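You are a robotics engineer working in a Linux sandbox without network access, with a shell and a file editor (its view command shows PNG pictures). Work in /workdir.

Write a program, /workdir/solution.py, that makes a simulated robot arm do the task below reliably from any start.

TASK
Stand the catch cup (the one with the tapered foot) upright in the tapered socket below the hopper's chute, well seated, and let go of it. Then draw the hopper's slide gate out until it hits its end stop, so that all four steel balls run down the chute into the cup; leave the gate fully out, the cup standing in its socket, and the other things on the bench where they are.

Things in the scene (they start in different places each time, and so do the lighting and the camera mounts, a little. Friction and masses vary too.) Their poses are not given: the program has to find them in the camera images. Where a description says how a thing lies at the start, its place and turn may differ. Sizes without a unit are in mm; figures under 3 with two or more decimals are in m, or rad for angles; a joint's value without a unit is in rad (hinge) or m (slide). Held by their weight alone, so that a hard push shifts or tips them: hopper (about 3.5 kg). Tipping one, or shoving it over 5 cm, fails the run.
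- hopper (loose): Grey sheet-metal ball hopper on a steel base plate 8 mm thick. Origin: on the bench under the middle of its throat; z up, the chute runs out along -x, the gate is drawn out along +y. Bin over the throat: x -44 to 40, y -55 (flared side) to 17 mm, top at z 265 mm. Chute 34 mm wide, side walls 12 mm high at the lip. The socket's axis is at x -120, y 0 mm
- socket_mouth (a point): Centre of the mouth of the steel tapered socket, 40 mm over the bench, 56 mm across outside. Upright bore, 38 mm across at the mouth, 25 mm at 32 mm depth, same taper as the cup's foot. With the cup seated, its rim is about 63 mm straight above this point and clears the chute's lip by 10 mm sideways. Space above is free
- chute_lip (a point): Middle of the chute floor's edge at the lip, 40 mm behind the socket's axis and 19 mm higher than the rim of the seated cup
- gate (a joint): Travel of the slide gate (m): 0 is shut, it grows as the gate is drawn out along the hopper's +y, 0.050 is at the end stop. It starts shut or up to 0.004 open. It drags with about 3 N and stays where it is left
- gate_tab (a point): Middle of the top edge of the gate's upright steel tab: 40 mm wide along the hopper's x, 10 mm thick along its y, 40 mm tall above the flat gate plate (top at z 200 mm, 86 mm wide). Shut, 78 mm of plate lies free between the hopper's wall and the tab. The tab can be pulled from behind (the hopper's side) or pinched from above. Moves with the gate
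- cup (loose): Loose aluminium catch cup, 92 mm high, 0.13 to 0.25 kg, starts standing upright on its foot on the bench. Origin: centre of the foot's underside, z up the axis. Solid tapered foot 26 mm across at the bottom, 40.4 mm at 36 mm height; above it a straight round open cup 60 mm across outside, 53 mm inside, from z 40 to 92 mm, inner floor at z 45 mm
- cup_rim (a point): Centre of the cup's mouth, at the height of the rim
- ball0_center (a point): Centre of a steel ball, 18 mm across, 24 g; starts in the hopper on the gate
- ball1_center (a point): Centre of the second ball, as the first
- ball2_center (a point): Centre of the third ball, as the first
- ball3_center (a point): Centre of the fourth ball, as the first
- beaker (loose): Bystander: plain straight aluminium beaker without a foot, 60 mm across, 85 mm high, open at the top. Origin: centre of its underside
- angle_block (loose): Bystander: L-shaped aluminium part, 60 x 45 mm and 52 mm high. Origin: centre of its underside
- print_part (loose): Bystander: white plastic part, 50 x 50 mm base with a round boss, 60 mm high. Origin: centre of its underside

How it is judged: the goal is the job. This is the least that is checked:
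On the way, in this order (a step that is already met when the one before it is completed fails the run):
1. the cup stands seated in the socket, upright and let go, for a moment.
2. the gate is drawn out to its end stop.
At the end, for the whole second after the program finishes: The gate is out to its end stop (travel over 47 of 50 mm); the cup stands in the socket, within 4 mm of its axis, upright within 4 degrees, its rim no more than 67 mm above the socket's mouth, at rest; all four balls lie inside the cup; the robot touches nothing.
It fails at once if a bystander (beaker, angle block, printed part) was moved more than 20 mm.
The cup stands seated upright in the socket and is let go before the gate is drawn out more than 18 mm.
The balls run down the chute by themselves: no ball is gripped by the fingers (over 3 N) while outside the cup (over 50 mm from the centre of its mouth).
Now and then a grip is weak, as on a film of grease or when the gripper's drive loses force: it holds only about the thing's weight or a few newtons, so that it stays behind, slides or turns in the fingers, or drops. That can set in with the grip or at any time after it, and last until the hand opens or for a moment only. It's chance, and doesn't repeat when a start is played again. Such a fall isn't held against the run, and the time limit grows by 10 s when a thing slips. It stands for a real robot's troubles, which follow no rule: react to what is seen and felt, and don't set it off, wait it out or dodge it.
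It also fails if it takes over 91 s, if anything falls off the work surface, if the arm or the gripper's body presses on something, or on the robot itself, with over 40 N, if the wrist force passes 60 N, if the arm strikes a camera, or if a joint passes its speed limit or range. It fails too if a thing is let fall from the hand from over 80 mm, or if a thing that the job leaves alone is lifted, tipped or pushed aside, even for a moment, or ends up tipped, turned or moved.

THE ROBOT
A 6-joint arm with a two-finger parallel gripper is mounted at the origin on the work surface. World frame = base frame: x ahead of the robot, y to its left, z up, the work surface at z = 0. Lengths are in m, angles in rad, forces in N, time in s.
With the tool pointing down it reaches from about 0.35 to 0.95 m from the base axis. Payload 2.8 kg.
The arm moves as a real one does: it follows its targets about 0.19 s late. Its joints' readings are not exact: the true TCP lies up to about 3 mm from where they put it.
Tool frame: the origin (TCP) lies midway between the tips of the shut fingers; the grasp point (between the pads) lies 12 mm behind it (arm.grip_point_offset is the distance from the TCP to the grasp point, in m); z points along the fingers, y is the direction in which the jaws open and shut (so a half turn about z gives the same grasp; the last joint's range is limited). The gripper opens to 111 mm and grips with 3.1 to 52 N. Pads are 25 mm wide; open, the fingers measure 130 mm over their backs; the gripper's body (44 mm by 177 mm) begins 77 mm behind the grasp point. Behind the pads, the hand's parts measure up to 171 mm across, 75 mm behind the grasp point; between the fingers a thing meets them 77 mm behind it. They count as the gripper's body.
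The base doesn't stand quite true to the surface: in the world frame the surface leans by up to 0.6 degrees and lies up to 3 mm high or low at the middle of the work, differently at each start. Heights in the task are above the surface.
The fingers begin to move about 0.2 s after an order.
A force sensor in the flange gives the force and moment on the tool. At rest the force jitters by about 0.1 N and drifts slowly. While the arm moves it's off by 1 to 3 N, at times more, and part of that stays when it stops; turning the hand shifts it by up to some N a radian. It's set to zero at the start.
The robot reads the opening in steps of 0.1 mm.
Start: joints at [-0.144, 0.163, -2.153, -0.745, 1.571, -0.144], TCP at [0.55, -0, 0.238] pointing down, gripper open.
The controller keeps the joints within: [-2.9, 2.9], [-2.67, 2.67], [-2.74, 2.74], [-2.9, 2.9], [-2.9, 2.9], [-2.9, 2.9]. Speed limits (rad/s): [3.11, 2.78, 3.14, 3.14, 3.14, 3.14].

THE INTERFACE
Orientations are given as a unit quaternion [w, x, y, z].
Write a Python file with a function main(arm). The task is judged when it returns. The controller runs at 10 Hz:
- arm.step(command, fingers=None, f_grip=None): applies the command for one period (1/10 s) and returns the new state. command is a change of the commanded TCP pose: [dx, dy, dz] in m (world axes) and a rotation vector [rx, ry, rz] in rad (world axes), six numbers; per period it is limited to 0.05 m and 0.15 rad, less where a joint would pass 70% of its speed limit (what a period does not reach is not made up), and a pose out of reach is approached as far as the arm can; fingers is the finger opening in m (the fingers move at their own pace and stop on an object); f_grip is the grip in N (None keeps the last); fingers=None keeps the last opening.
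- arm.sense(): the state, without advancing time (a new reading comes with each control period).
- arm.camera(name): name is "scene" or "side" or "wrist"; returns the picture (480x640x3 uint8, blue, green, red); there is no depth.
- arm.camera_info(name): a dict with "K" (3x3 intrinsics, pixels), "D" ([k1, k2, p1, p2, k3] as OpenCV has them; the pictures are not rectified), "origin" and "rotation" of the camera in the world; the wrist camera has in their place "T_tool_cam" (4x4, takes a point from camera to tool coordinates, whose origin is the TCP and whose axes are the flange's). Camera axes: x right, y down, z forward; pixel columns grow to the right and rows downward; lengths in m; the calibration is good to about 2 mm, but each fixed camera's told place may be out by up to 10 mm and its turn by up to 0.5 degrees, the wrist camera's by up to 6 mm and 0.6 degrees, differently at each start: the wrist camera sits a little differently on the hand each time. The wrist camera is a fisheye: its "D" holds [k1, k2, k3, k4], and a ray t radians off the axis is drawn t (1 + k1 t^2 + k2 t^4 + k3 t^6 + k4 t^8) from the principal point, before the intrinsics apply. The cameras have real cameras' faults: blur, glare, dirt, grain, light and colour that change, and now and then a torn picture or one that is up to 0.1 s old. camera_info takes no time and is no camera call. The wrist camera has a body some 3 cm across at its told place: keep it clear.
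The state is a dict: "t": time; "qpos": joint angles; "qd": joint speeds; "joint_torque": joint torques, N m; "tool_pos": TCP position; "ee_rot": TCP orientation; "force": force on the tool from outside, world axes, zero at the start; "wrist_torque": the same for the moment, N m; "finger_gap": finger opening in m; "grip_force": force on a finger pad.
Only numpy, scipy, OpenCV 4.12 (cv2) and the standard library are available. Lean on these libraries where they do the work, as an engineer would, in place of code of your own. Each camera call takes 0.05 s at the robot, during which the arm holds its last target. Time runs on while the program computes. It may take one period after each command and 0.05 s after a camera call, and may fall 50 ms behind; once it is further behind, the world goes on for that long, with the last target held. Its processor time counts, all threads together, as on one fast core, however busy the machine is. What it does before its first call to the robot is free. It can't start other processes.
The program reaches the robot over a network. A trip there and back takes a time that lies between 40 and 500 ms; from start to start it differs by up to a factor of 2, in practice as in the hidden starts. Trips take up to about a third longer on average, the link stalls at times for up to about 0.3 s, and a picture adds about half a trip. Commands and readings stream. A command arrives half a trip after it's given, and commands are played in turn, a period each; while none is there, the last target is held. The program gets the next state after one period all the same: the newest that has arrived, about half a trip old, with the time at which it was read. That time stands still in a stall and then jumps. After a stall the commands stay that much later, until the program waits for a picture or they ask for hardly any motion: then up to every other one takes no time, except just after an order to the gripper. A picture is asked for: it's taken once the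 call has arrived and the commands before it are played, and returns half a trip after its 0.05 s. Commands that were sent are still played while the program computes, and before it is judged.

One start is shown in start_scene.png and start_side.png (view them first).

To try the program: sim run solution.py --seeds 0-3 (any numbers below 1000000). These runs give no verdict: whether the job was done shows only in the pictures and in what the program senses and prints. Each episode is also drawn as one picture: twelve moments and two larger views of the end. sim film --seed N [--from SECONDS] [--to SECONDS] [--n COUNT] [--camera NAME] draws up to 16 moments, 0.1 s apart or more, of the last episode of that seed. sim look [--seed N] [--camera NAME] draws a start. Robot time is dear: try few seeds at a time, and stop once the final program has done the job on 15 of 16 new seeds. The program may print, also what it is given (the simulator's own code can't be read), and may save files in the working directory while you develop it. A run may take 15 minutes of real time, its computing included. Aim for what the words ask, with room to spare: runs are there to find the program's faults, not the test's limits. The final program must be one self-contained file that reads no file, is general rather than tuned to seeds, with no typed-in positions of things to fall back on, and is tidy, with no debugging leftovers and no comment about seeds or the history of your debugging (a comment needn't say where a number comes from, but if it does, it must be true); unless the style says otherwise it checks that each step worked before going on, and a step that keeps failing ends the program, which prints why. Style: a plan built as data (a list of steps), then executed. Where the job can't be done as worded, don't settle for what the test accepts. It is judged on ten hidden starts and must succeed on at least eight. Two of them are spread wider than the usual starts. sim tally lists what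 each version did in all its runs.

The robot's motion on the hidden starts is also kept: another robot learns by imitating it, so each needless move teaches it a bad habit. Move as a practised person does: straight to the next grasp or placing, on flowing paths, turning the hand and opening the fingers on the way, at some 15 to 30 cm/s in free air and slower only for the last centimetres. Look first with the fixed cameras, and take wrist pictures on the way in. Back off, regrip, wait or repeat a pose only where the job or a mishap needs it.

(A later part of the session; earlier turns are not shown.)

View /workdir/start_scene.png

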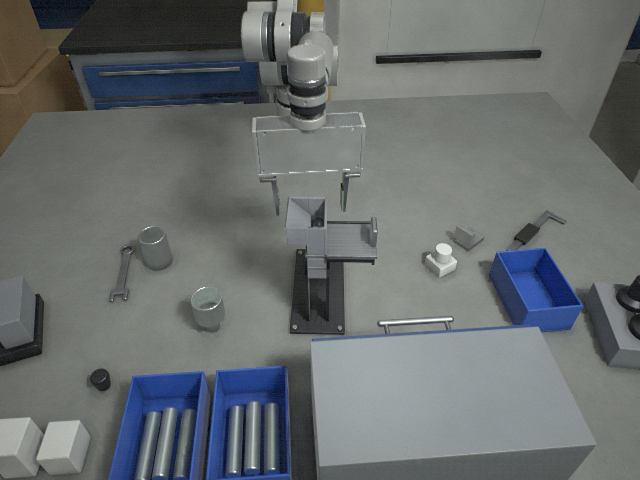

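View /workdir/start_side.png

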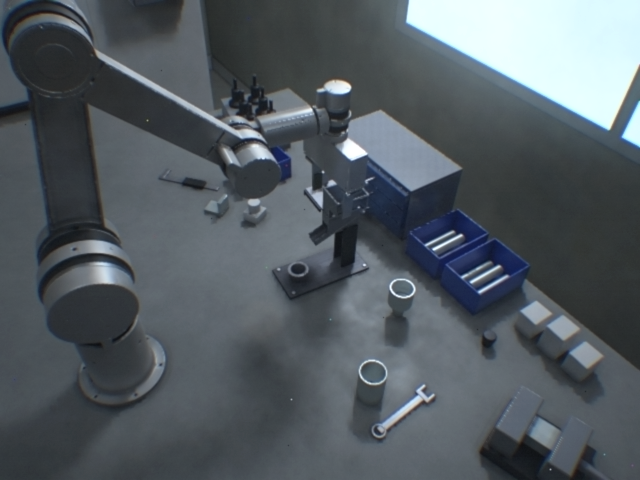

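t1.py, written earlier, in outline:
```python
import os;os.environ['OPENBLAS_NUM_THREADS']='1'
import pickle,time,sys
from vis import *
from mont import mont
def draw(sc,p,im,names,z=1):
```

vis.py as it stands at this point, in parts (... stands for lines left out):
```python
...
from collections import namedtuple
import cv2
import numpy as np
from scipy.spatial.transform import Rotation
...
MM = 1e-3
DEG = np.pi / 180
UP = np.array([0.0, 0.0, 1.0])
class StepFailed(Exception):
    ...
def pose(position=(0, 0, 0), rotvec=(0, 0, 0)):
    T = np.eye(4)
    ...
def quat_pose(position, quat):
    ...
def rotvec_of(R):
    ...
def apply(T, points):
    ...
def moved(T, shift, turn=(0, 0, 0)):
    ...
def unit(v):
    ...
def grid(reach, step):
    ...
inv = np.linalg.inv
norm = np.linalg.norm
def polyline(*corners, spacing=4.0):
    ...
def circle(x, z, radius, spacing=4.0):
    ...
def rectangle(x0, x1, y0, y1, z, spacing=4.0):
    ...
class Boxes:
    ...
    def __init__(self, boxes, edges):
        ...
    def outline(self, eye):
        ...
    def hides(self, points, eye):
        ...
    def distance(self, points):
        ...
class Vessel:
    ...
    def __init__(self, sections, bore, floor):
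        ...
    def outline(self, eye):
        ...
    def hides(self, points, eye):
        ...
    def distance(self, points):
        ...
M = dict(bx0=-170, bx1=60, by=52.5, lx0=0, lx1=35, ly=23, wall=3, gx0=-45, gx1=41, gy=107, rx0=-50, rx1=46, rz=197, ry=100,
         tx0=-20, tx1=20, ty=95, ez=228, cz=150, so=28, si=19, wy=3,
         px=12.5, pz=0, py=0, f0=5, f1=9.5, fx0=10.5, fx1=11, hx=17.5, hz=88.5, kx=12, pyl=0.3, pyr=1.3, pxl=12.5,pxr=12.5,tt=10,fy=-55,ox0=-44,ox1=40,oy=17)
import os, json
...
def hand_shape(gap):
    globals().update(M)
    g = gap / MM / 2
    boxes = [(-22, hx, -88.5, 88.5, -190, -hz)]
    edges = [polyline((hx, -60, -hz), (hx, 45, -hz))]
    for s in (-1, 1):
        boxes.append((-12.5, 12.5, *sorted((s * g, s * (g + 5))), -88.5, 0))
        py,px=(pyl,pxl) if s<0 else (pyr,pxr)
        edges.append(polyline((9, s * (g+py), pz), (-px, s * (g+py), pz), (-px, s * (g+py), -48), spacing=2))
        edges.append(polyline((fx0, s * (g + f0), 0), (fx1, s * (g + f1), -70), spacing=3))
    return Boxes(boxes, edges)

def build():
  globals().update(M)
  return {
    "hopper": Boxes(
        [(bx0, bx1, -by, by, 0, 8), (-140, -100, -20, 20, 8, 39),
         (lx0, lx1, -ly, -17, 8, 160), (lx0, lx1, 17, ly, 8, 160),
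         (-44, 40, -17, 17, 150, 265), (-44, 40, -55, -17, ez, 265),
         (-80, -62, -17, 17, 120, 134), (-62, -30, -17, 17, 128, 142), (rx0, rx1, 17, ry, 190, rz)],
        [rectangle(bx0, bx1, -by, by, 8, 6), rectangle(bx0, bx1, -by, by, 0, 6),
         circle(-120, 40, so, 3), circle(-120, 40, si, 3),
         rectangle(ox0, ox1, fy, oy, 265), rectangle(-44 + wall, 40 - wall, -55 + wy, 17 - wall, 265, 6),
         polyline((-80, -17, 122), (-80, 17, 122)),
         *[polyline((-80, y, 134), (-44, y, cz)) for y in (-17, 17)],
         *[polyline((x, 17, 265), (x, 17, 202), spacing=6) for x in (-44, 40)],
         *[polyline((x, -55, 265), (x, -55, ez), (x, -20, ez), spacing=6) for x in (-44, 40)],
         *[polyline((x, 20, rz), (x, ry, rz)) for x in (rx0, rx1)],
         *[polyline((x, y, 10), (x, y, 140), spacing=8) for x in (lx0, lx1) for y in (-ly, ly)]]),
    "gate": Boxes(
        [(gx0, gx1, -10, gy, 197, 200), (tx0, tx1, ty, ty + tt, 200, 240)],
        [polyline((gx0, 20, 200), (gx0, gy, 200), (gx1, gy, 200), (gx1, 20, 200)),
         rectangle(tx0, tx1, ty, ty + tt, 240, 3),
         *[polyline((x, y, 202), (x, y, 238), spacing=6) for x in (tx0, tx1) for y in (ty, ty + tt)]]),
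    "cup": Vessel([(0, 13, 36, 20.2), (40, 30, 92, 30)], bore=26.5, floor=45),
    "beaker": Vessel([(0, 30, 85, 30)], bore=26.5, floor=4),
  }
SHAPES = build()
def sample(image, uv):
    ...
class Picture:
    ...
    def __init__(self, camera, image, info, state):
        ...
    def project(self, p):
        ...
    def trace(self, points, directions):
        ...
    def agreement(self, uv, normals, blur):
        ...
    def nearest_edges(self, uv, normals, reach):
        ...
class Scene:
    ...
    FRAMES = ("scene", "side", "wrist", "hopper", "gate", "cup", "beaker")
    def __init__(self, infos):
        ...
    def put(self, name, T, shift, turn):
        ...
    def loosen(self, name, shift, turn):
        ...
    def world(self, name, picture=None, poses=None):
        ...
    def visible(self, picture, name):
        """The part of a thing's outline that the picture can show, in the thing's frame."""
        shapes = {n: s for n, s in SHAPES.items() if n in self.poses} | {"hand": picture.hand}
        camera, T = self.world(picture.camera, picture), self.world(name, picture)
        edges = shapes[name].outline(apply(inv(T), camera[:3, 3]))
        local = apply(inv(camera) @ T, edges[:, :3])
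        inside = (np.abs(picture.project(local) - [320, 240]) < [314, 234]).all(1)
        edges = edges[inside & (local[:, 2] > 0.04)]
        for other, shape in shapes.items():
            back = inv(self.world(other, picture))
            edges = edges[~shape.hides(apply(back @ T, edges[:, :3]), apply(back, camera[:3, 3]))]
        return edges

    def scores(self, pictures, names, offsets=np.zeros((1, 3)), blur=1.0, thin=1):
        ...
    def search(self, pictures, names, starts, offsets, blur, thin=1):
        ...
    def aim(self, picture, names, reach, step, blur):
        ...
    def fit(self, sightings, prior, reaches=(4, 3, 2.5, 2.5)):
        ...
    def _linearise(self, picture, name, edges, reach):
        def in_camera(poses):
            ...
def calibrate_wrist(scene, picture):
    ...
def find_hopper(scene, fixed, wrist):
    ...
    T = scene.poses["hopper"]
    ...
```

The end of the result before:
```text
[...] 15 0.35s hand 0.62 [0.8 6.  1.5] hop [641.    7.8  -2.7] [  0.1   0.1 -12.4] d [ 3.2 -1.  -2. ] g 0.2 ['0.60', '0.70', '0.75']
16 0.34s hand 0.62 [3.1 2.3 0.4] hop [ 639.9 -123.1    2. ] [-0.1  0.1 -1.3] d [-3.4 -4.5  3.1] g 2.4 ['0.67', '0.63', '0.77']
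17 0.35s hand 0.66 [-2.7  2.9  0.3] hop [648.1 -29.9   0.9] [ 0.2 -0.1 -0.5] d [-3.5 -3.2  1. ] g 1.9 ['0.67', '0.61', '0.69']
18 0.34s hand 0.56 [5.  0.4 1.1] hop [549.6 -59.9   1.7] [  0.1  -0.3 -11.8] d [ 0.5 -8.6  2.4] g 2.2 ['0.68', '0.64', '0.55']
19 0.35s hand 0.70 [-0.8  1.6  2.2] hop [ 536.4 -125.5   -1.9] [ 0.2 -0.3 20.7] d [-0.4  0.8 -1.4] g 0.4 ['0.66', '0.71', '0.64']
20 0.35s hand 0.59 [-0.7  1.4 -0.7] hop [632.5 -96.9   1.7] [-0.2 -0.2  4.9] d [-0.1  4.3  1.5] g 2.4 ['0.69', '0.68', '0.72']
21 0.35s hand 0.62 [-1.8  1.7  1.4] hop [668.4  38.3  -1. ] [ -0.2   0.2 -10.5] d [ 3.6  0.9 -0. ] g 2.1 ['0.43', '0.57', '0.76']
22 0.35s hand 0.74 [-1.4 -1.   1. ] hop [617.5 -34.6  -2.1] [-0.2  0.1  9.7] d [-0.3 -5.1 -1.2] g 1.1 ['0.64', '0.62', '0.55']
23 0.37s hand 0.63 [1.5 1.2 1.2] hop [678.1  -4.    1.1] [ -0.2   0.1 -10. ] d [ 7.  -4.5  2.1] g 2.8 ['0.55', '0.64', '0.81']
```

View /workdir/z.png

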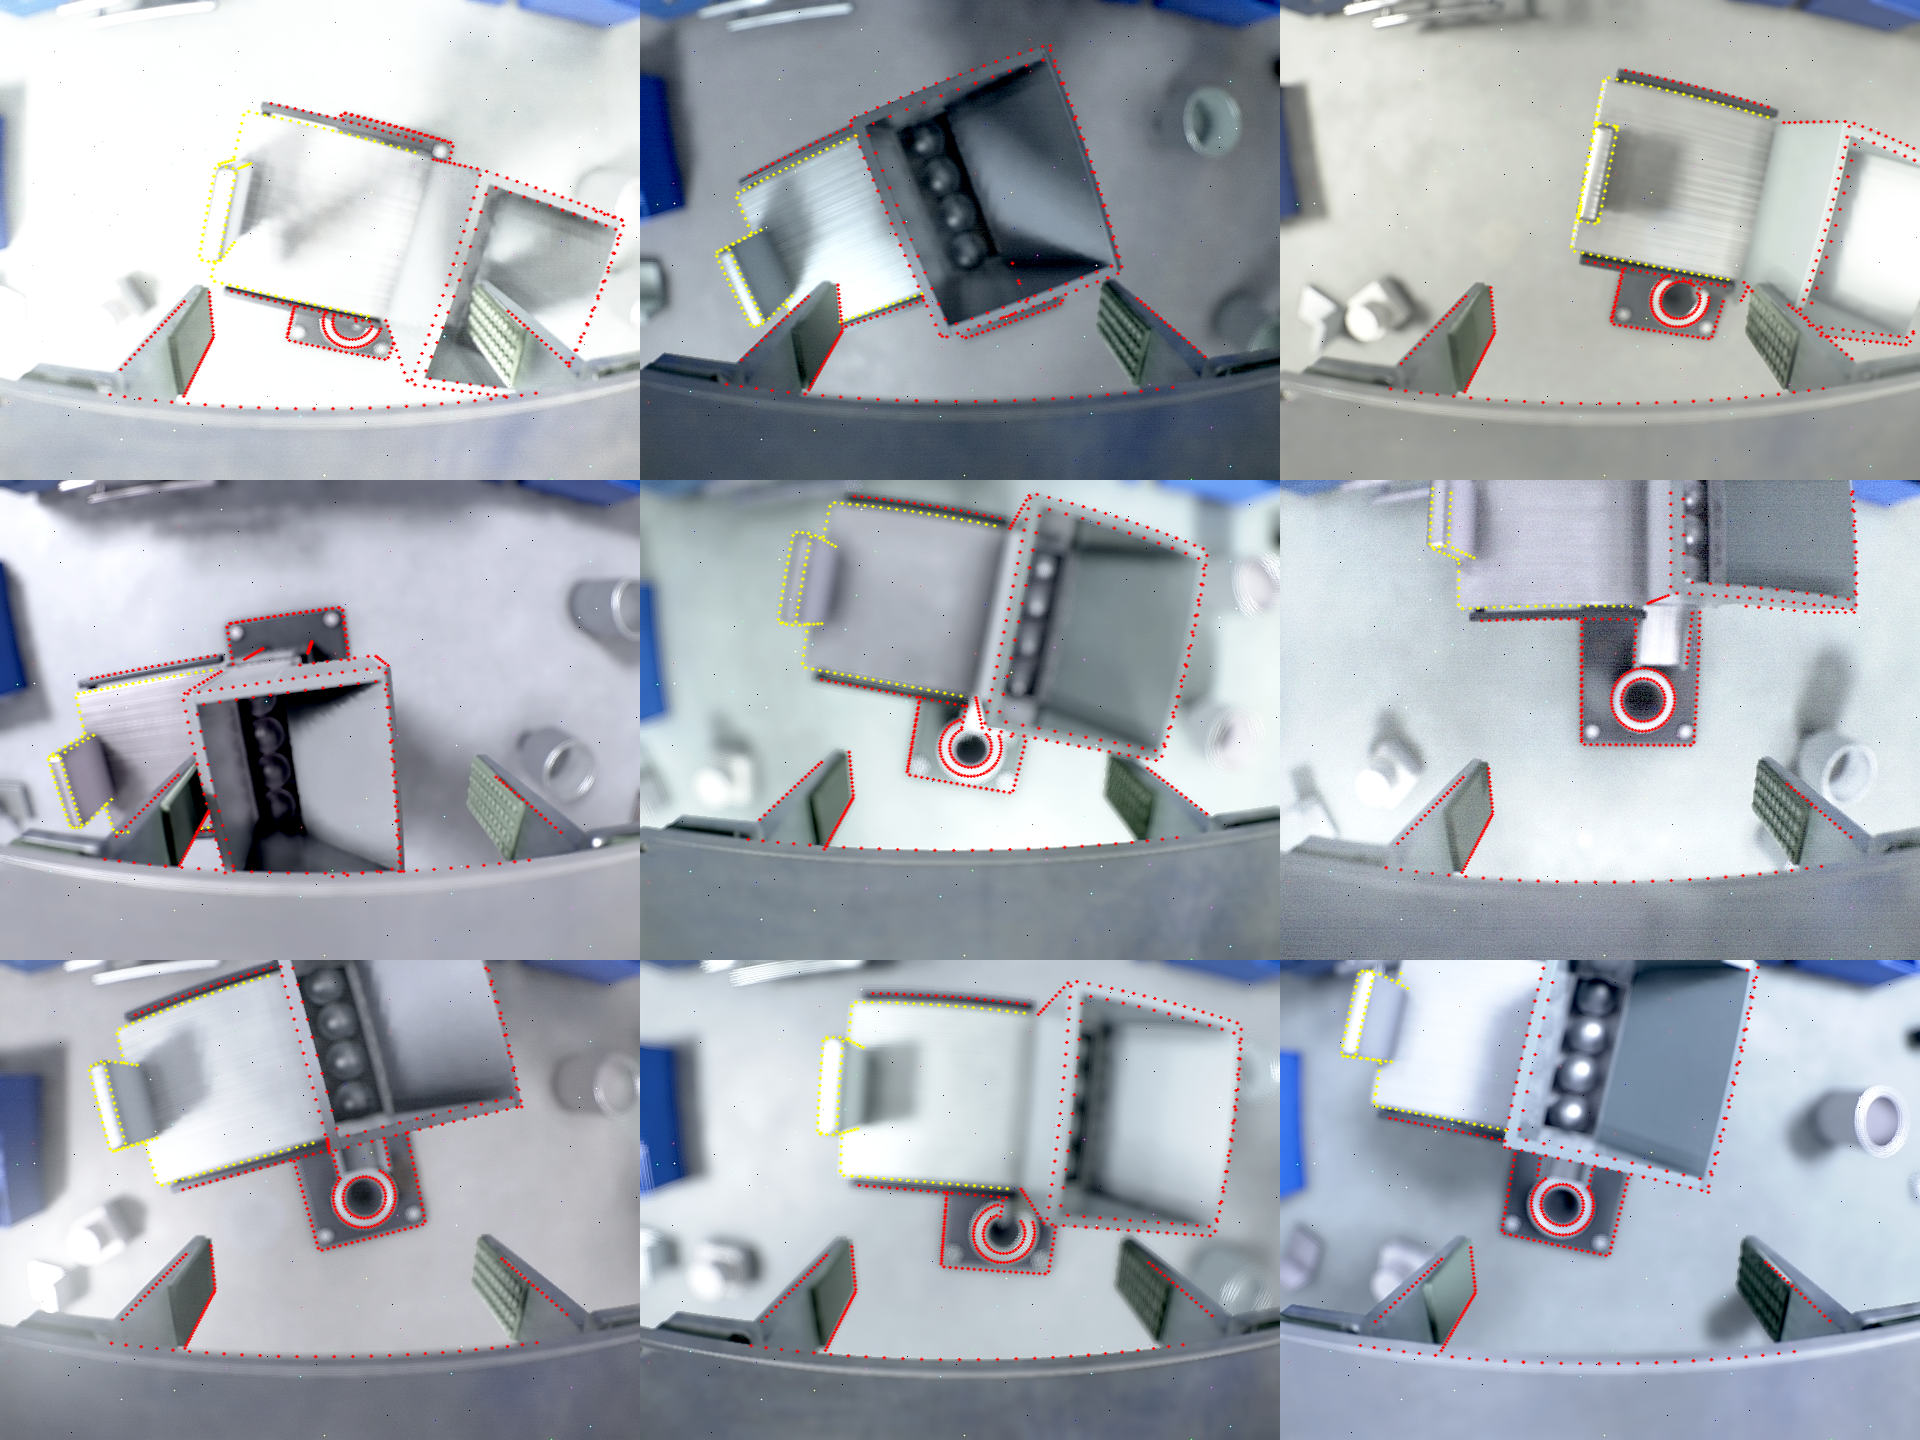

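```bash
cd /workdir; python3 - <<'E'
import json
s=open('vis.py').read()
s=s.replace("edges = [polyline((hx, -60, -hz), (hx, 45, -hz))]","edges = []")
s=s.replace("""        for other, shape in shapes.items():
""","""        for other, shape in shapes.items() if name != "hand" else ():
""")
s=s.replace("s * (g + 5))), -88.5, 0))","s * (g + 9.5))), -88.5, 0))").replace("(-22, hx,","(-22, 18,")
s=s.replace("(-44, 40, -55, -17, ez, 265),","(-44, 40, -55, -15, ez, 265),")
s+='''

def find_vessels(scene, fixed):
    """Find the two upright vessels and tell the cup from the beaker."""
    spots = []
    for name in ("cup", "beaker"):
        scene.poses.pop(name, None)
    tiles = [pose((x, y, 0)) for x in np.arange(0.35, 0.8, 0.13) for y in np.arange(-0.52, 0.53, 0.13)]
    for name in ("cup", "beaker"):
        for tile in tiles:
            scene.poses[name] = tile
            offsets = grid(0.068, 0.004)
            scores = scene.scores(fixed, [name], offsets, 1.2, thin=3)
            for _ in range(2):
                best = scores.argmax()
                spots.append((scores[best], tile[:3, 3] + offsets[best]))
                scores[norm(offsets - offsets[best], axis=1) < 0.05] = -1
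        del scene.poses[name]
    places = []
    for _, place in sorted(spots, key=lambda s: -s[0]):
        if len(places) < 5 and all(norm(place - other) > 0.05 for other in places):
            places.append(place)
    match = {}
    for name in ("cup", "beaker"):
        offsets = np.vstack([grid(0.0075, 0.0015) + UP * dz * MM for dz in (-3, 0, 3)])
        match[name] = [scene.search(fixed, [name], [pose(p)], offsets, 0.6)[0] for p in places]
        del scene.poses[name]
    pairs = [(c[0] + b[0], c, b) for i, c in enumerate(match["cup"]) for j, b in enumerate(match["beaker"]) if i != j]
    pairs.sort(key=lambda p: -p[0])
    for name, (_, T) in zip(("cup", "beaker"), pairs[0][1:]):
        scene.put(name, T, np.array([5, 5, 3]) * MM, 0.4 * DEG)
    print([(round(c[0],2),round(b[0],2)) for c,b in zip(*[[(float(a),0) for a,_ in m] for m in match.values()])])
    return pairs[0][1][0], pairs[0][0] - pairs[1][0]
'''
open('vis.py','w').write(s)
M=json.load(open('M.json'));M.update(f0=5.5,f1=10.5,fx0=11,fx1=11);json.dump(M,open('M.json','w'))
E
python3 ba.py | tail -27; python3 t1.py >/dev/null
cat > t2.py <<'E'
from t1 import *
import io,contextlib
o={'scene':[],'side':[]}
for s in range(24):
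    with contextlib.redirect_stdout(io.StringIO()): d,P,sc=go(s)
    t=time.process_time();r=find_vessels(sc,[P['scene'],P['side']]);c,b=sc.poses['cup'][:3,3],sc.poses['beaker'][:3,3]
    print('     ',s,'%.2fs %.2f %.2f'%(time.process_time()-t,*r),c*1e3,b*1e3,'dist %.0f'%(norm(c-b)*1e3),apply(inv(sc.poses['hopper']),[c,b]).ravel()*1e3)
    for c in o:o[c].append(draw(sc,P[c],d['img'][c][0],['cup'],2))
mont([i[400:720,160:640] for i in o['scene']],4,'z2.png')
E
python3 t2.py
```

View /workdir/z.png

View /workdir/z2.png

```text
{'bx0': -170.3, 'bx1': 65.2, 'by': 55.4, 'lx0': -0.8, 'lx1': 36.5, 'ly': 22.9, 'wall': 4.5, 'wy': 2.0, 'gx0': -45.5, 'gx1': 41.0, 'gy': 105.1, 'rx0': -51.4, 'rx1': 47.3, 'rz': 192.3, 'tx0': -21.5, 'tx1': 17.3, 'ty': 96.4, 'tt': 7.6, 'ez': 226.3, 'cz': 146.9, 'fy': -53.0, 'ox0': -43.4, 'ox1': 40.2, 'oy': 16.8, 'pyl': 1.2, 'pyr': 2.0, 'pxl': 13.3, 'pxr': 12.6, 'f0': 7.8, 'f1': 10.9, 'fx0': 10.9, 'fx1': 11.9, 'hx': 15.2}
{'bx0': -170.3, 'bx1': 65.2, 'by': 55.4, 'lx0': -0.8, 'lx1': 36.5, 'ly': 22.9, 'wall': 4.5, 'wy': 2.1, 'gx0': -45.5, 'gx1': 41.0, 'gy': 105.1, 'rx0': -51.4, 'rx1': 47.3, 'rz': 192.3, 'tx0': -21.6, 'tx1': 17.3, 'ty': 96.4, 'tt': 7.6, 'ez': 226.2, 'cz': 146.8, 'fy': -52.9, 'ox0': -43.4, 'ox1': 40.2, 'oy': 16.8, 'pyl': 1.2, 'pyr': 2.0, 'pxl': 13.3, 'pxr': 12.6, 'f0': 7.9, 'f1': 10.9, 'fx0': 10.9, 'fx1': 11.9, 'hx': 15.2}
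0 0.35s hand 0.79 [ 3.  -1.6  0.5] hop [568.2 -49.    1.4] [  0.5   0.1 -13.8] d [6.6 3.3 1.2] g 3.3 ['0.52', '0.67', '0.60']
1 0.33s hand 0.80 [1.2 3.4 0.1] hop [593.5  10.5  -1.2] [-0.   0.2 21. ] d [-4.8  3.5  0.3] g 1.5 ['0.69', '0.63', '0.68']
2 0.31s hand 0.79 [ 3.6 -0.8 -2.5] hop [590.8 -87.9  -0.3] [  0.2  -0.1 -10.9] d [-3.3 -4.4 -0.1] g 1.6 ['0.67', '0.66', '0.72']
3 0.31s hand 0.64 [-0.9 -0.5 -0.9] hop [554.9  34.   -1.5] [-0.1 -0.2  7.5] d [-4.7  3.1 -0.1] g 1.2 ['0.66', '0.60', '0.66']
4 0.33s hand 0.75 [-2.1 -0.8 -2.7] hop [615.4 -24.3  -0.3] [ -0.1   0.2 -11.1] d [ 7.7  3.8 -0.8] g 1.9 ['0.67', '0.63', '0.59']
5 0.33s hand 0.67 [-4.7 -0.9 -2.1] hop [567.9  27.4  -1.8] [  0.1   0.2 -12.7] d [ 0.6  2.  -1.9] g 3.0 ['0.53', '0.65', '0.66']
6 0.34s hand 0.83 [-1.3 -2.   1.7] hop [666.9 -28.7   0.6] [ 0.2  0.3 -0.8] d [-7.8  0.   0.1] g 2.6 ['0.58', '0.64', '0.74']
7 0.35s hand 0.66 [-0.7  1.7 -0.6] hop [663.2 -41.4  -0.1] [ 0.2  0.1 -6.3] d [ 4.1 -5.8  0.6] g 2.0 ['0.58', '0.63', '0.81']
8 0.34s hand 0.80 [ 0.7  0.9 -0.6] hop [559.1  69.    0.3] [ 0.   0.2 14.9] d [-7.6  6.8  1.2] g 3.2 ['0.67', '0.68', '0.71']
9 0.33s hand 0.84 [-0.7 -2.1 -0.1] hop [644.6   2.   -1.3] [ 0.   0.1 14.6] d [ 3.  -4.7 -0.6] g 2.5 ['0.63', '0.73', '0.81']
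10 0.33s hand 0.75 [2.5 2.6 1.3] hop [595.2  -3.1   0. ] [ 0.3  0.2 -9.3] d [ -4.3 -10.7  -0.4] g 2.9 ['0.67', '0.67', '0.47']
11 0.34s hand 0.86 [ 3.8 -0.9 -3.6] hop [644.   45.7  -1. ] [-0.1  0.1 17.2] d [-2.1  4.5 -1.7] g 1.6 ['0.60', '0.65', '0.81']
12 0.31s hand 0.85 [-2.4  0.1  1.8] hop [633.   75.3  -1.4] [-0.2 -0.2 -7.8] d [ 1.8 -2.7 -0.1] g 1.7 ['0.57', '0.68', '0.82']
13 0.32s hand 0.88 [-0.8 -3.2  1.6] hop [615.4 -37.7  -1.2] [ 0.1  0.3 -5. ] d [ 3.7  1.7 -0.7] g 1.0 ['0.67', '0.68', '0.71']
14 0.32s hand 0.84 [ 1.9 -2.8 -0.5] hop [658.3 -62.9   0.3] [-0.  -0.3 17.9] d [ 4.  -1.8  1.5] g 2.2 ['0.49', '0.72', '0.79']
15 0.30s hand 0.82 [-1.8  4.2  1.6] hop [638.9   9.7  -1.6] [  0.1   0.1 -12.5] d [ 1.5  1.2 -0.9] g 0.3 ['0.61', '0.72', '0.75']
16 0.33s hand 0.88 [2.  0.7 1.3] hop [ 638.6 -122.     1. ] [-0.1  0.1 -1.3] d [-4.5 -3.5  2.2] g 2.7 ['0.68', '0.63', '0.77']
17 0.34s hand 0.79 [-4.   1.2  3.5] hop [646.8 -27.9  -1.1] [ 0.2 -0.  -0.6] d [-4.3 -1.2 -0.9] g 1.8 ['0.67', '0.63', '0.70']
18 0.34s hand 0.67 [ 1.9 -1.8  2.2] hop [546.6 -57.7   0.5] [  0.2   0.  -12.2] d [-2.4 -6.   1.2] g 1.8 ['0.68', '0.65', '0.53']
19 0.34s hand 0.84 [ 1.3  2.3 -1. ] hop [ 539.2 -126.5    1.5] [-0.  -0.3 20.7] d [ 3.6 -1.   1.7] g -0.0 ['0.67', '0.71', '0.64']
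20 0.33s hand 0.85 [-1.2 -0.3  0.5] hop [631.8 -95.2   0.9] [-0.1 -0.1  4.8] d [-0.1  6.1  0.9] g 2.2 ['0.70', '0.68', '0.72']
21 0.32s hand 0.86 [-2.9  0.2 -0.2] hop [667.   39.1   0.3] [ -0.2   0.2 -10.6] d [2.3 1.9 1.1] g 2.8 ['0.42', '0.57', '0.76']
22 0.31s hand 0.59 [ 0.9 -1.2 -1.7] hop [619.9 -34.1  -2.7] [-0.1  0.2  9.9] d [ 1.9 -4.7 -1.8] g 1.1 ['0.65', '0.63', '0.67']
23 0.32s hand 0.84 [ 0.2 -0.3  2.9] hop [676.6  -2.5  -0.2] [ -0.2   0.1 -10. ] d [ 6.5 -3.   1.1] g 3.0 ['0.54', '0.66', '0.82']

[(0.4, 0.5), (0.49, 0.48), (0.37, 0.3), (0.24, 0.35), (0.26, 0.29)]
      0 0.41s 0.49 0.11 [428.  -58.5   0. ] [ 572.5 -300.     0. ] dist 281 [-133.9  -42.7   -1.5   64.1 -242.7    0.8]
[(0.35, 0.39), (0.33, 0.47), (0.45, 0.42), (0.34, 0.45), (0.33, 0.33)]
      1 0.46s 0.45 0.02 [ 646.  -209.5    0. ] [ 422.5 -331.5   -3. ] dist 255 [ -30.  -224.2    1.1 -282.4 -257.8   -3. ]
[(0.4, 0.52), (0.48, 0.48), (0.33, 0.44), (0.56, 0.61), (0.28, 0.38)]
      2 0.42s 0.48 0.01 [ 608.5 -201.5    0. ] [452.5 -94.5   0. ] dist 189 [  38.9 -108.2    0.7 -134.6  -32.7    0.6]
[(0.52, 0.69), (0.56, 0.49), (0.24, 0.37), (0.36, 0.43), (0.34, 0.45)]
      3 0.43s 0.56 0.20 [ 490.5 -221.5    0. ] [ 647.5 -288.    -3. ] dist 171 [ -97.5 -244.8    1.4   49.5 -331.4   -2.3]
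[(0.49, 0.61), (0.58, 0.49), (0.37, 0.48), (0.3, 0.35), (0.29, 0.39)]
      4 0.46s 0.58 0.13 [ 517.5 -248.     3. ] [ 661.5 -272.    -3. ] dist 146 [ -53.6 -238.1    2.9   92.3 -234.1   -2.4]
[(0.51, 0.45), (0.44, 0.39), (0.28, 0.45), (0.23, 0.28), (0.16, 0.18)]
      5 0.41s 0.51 0.05 [ 564.5 -248.    -3. ] [ 426.5 -308.    -3. ] dist 150 [  57.3 -269.3   -0.6  -64.1 -358.3   -0.9]
[(0.52, 0.59), (0.48, 0.38), (0.45, 0.46), (0.15, 0.27), (0.17, 0.24)]
      6 0.43s 0.48 0.03 [ 492.  -214.5    3. ] [ 386. -198.    0.] dist 107 [-172.4 -188.1    2.1 -278.6 -173.1   -1.5]
[(0.41, 0.63), (0.5, 0.49), (0.38, 0.48), (0.26, 0.31), (0.2, 0.3)]
      7 0.44s 0.50 0.11 [ 465. -190.    3.] [ 566. -276.   -3.] dist 133 [-180.8 -169.4    3.5  -71.1 -243.8   -2. ]
[(0.49, 0.64), (0.59, 0.51), (0.26, 0.29), (0.27, 0.39), (0.3, 0.3)]
      8 0.43s 0.59 0.23 [ 647.5 -174.     3. ] [ 419.  -266.5    0. ] dist 247 [  22.8 -257.6    3.1 -221.8 -288.1   -0.7]
[(0.38, 0.45), (0.37, 0.56), (0.33, 0.33), (0.4, 0.42), (0.29, 0.31)]
      9 0.43s 0.40 0.02 [ 531. -399.    3.] [ 646. -260.   -3.] dist 181 [-211.1 -359.5    3.9  -64.7 -253.9   -1.8]
[(0.42, 0.49), (0.43, 0.38), (0.28, 0.38), (0.26, 0.32), (0.21, 0.21)]
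      10 0.44s 0.43 0.11 [ 614. -312.    3.] [457.5 -13.   -3. ] dist 338 [  68.4 -301.9    4.8 -134.3  -32.1   -3.4]
[(0.51, 0.64), (0.56, 0.5), (0.32, 0.38), (0.18, 0.28), (0.19, 0.28)]
      11 0.46s 0.56 0.19 [ 549.5 -324.    -3. ] [ 441.5 -316.    -3. ] dist 108 [-199.5 -325.3   -3.1 -300.3 -285.7   -3.1]
[(0.41, 0.6), (0.52, 0.4), (0.39, 0.5), (0.13, 0.19), (0.22, 0.14)]
      12 0.46s 0.52 0.10 [ 429.5 -380.5    3. ] [ 620.5 -260.     0. ] dist 226 [-139.7 -479.2    3.1   33.2 -333.9    0. ]
[(0.45, 0.59), (0.53, 0.45), (0.34, 0.51), (0.02, 0.1), (0.15, 0.16)]
      13 0.47s 0.53 0.08 [ 659.5 -250.5    3. ] [475. -57.  -3.] dist 267 [  62.4 -208.2    5.  -138.2  -31.4   -2.5]
[(0.39, 0.6), (0.51, 0.46), (0.41, 0.44), (0.13, 0.22), (0.26, 0.31)]
      14 0.42s 0.51 0.11 [ 382. -320.    0.] [ 640.5 -258.5   -3. ] dist 266 [-342.1 -159.6    1.2  -77.2 -180.6   -3.2]
[(0.35, 0.65), (0.49, 0.41), (0.55, 0.52), (0.27, 0.36), (0.28, 0.31)]
      15 0.45s 0.55 0.06 [ 412.  -184.5   -3. ] [ 611.  -253.5   -3. ] dist 211 [-179.3 -238.9   -1.2   29.9 -263.    -0.8]
[(0.57, 0.73), (0.45, 0.58), (0.58, 0.44), (0.3, 0.43), (0.21, 0.25)]
      16 0.45s 0.58 0.13 [ 495.  -226.5    3. ] [ 464. -328.    0.] dist 106 [-141.1 -107.9    1.6 -169.7 -210.1   -1.6]
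[(0.51, 0.45), (0.44, 0.45), (0.24, 0.43), (0.25, 0.35), (0.21, 0.22)]
      17 0.45s 0.51 0.03 [ 518.5 -176.5    0. ] [500.5 -62.    3. ] dist 116 [-126.9 -149.9    1.6 -146.   -35.5    4.3]
[(0.48, 0.64), (0.63, 0.53), (0.52, 0.59), (0.14, 0.23), (0.32, 0.4)]
      18 0.45s 0.63 0.06 [ 378. -186.    3.] [ 608.5 -253.5   -3. ] dist 240 [-137.8 -160.9    2.8  101.7 -178.4   -2.9]
[(0.51, 0.7), (0.62, 0.55), (0.41, 0.47), (0.27, 0.33), (0.24, 0.28)]
      19 0.43s 0.62 0.21 [ 630. -338.    3.] [ 470.5 -293.5    0. ] dist 166 [   9.7 -230.3    1.1 -123.7 -132.1   -1.2]
[(0.58, 0.73), (0.48, 0.6), (0.62, 0.51), (0.22, 0.27), (0.24, 0.28)]
      20 0.45s 0.62 0.12 [ 620.5 -343.5    0. ] [ 400.5 -304.     0. ] dist 224 [ -32.  -246.5   -1.5 -248.  -188.8   -0.8]
[(0.47, 0.65), (0.52, 0.44), (0.39, 0.4), (0.22, 0.2), (0.16, 0.23)]
      21 0.43s 0.52 0.13 [ 314. -316.    3.] [ 632.5 -317.5   -3. ] dist 319 [-281.4 -414.2    0.3   31.9 -356.8   -4.5]
[(0.52, 0.71), (0.65, 0.58), (0.28, 0.39), (0.24, 0.34), (0.18, 0.32)]
      22 0.46s 0.65 0.27 [ 648.5 -257.5    0. ] [ 464.  -298.5   -3. ] dist 189 [ -10.2 -224.9    2.4 -199.  -233.7   -1.3]
[(0.53, 0.68), (0.52, 0.51), (0.52, 0.48), (0.32, 0.25), (0.17, 0.09)]
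      23 0.42s 0.52 0.00 [ 452. -194.    0.] [ 618.  -305.5    0. ] dist 200 [-187.8 -227.8   -0.8   -4.9 -308.6   -0.8]
```

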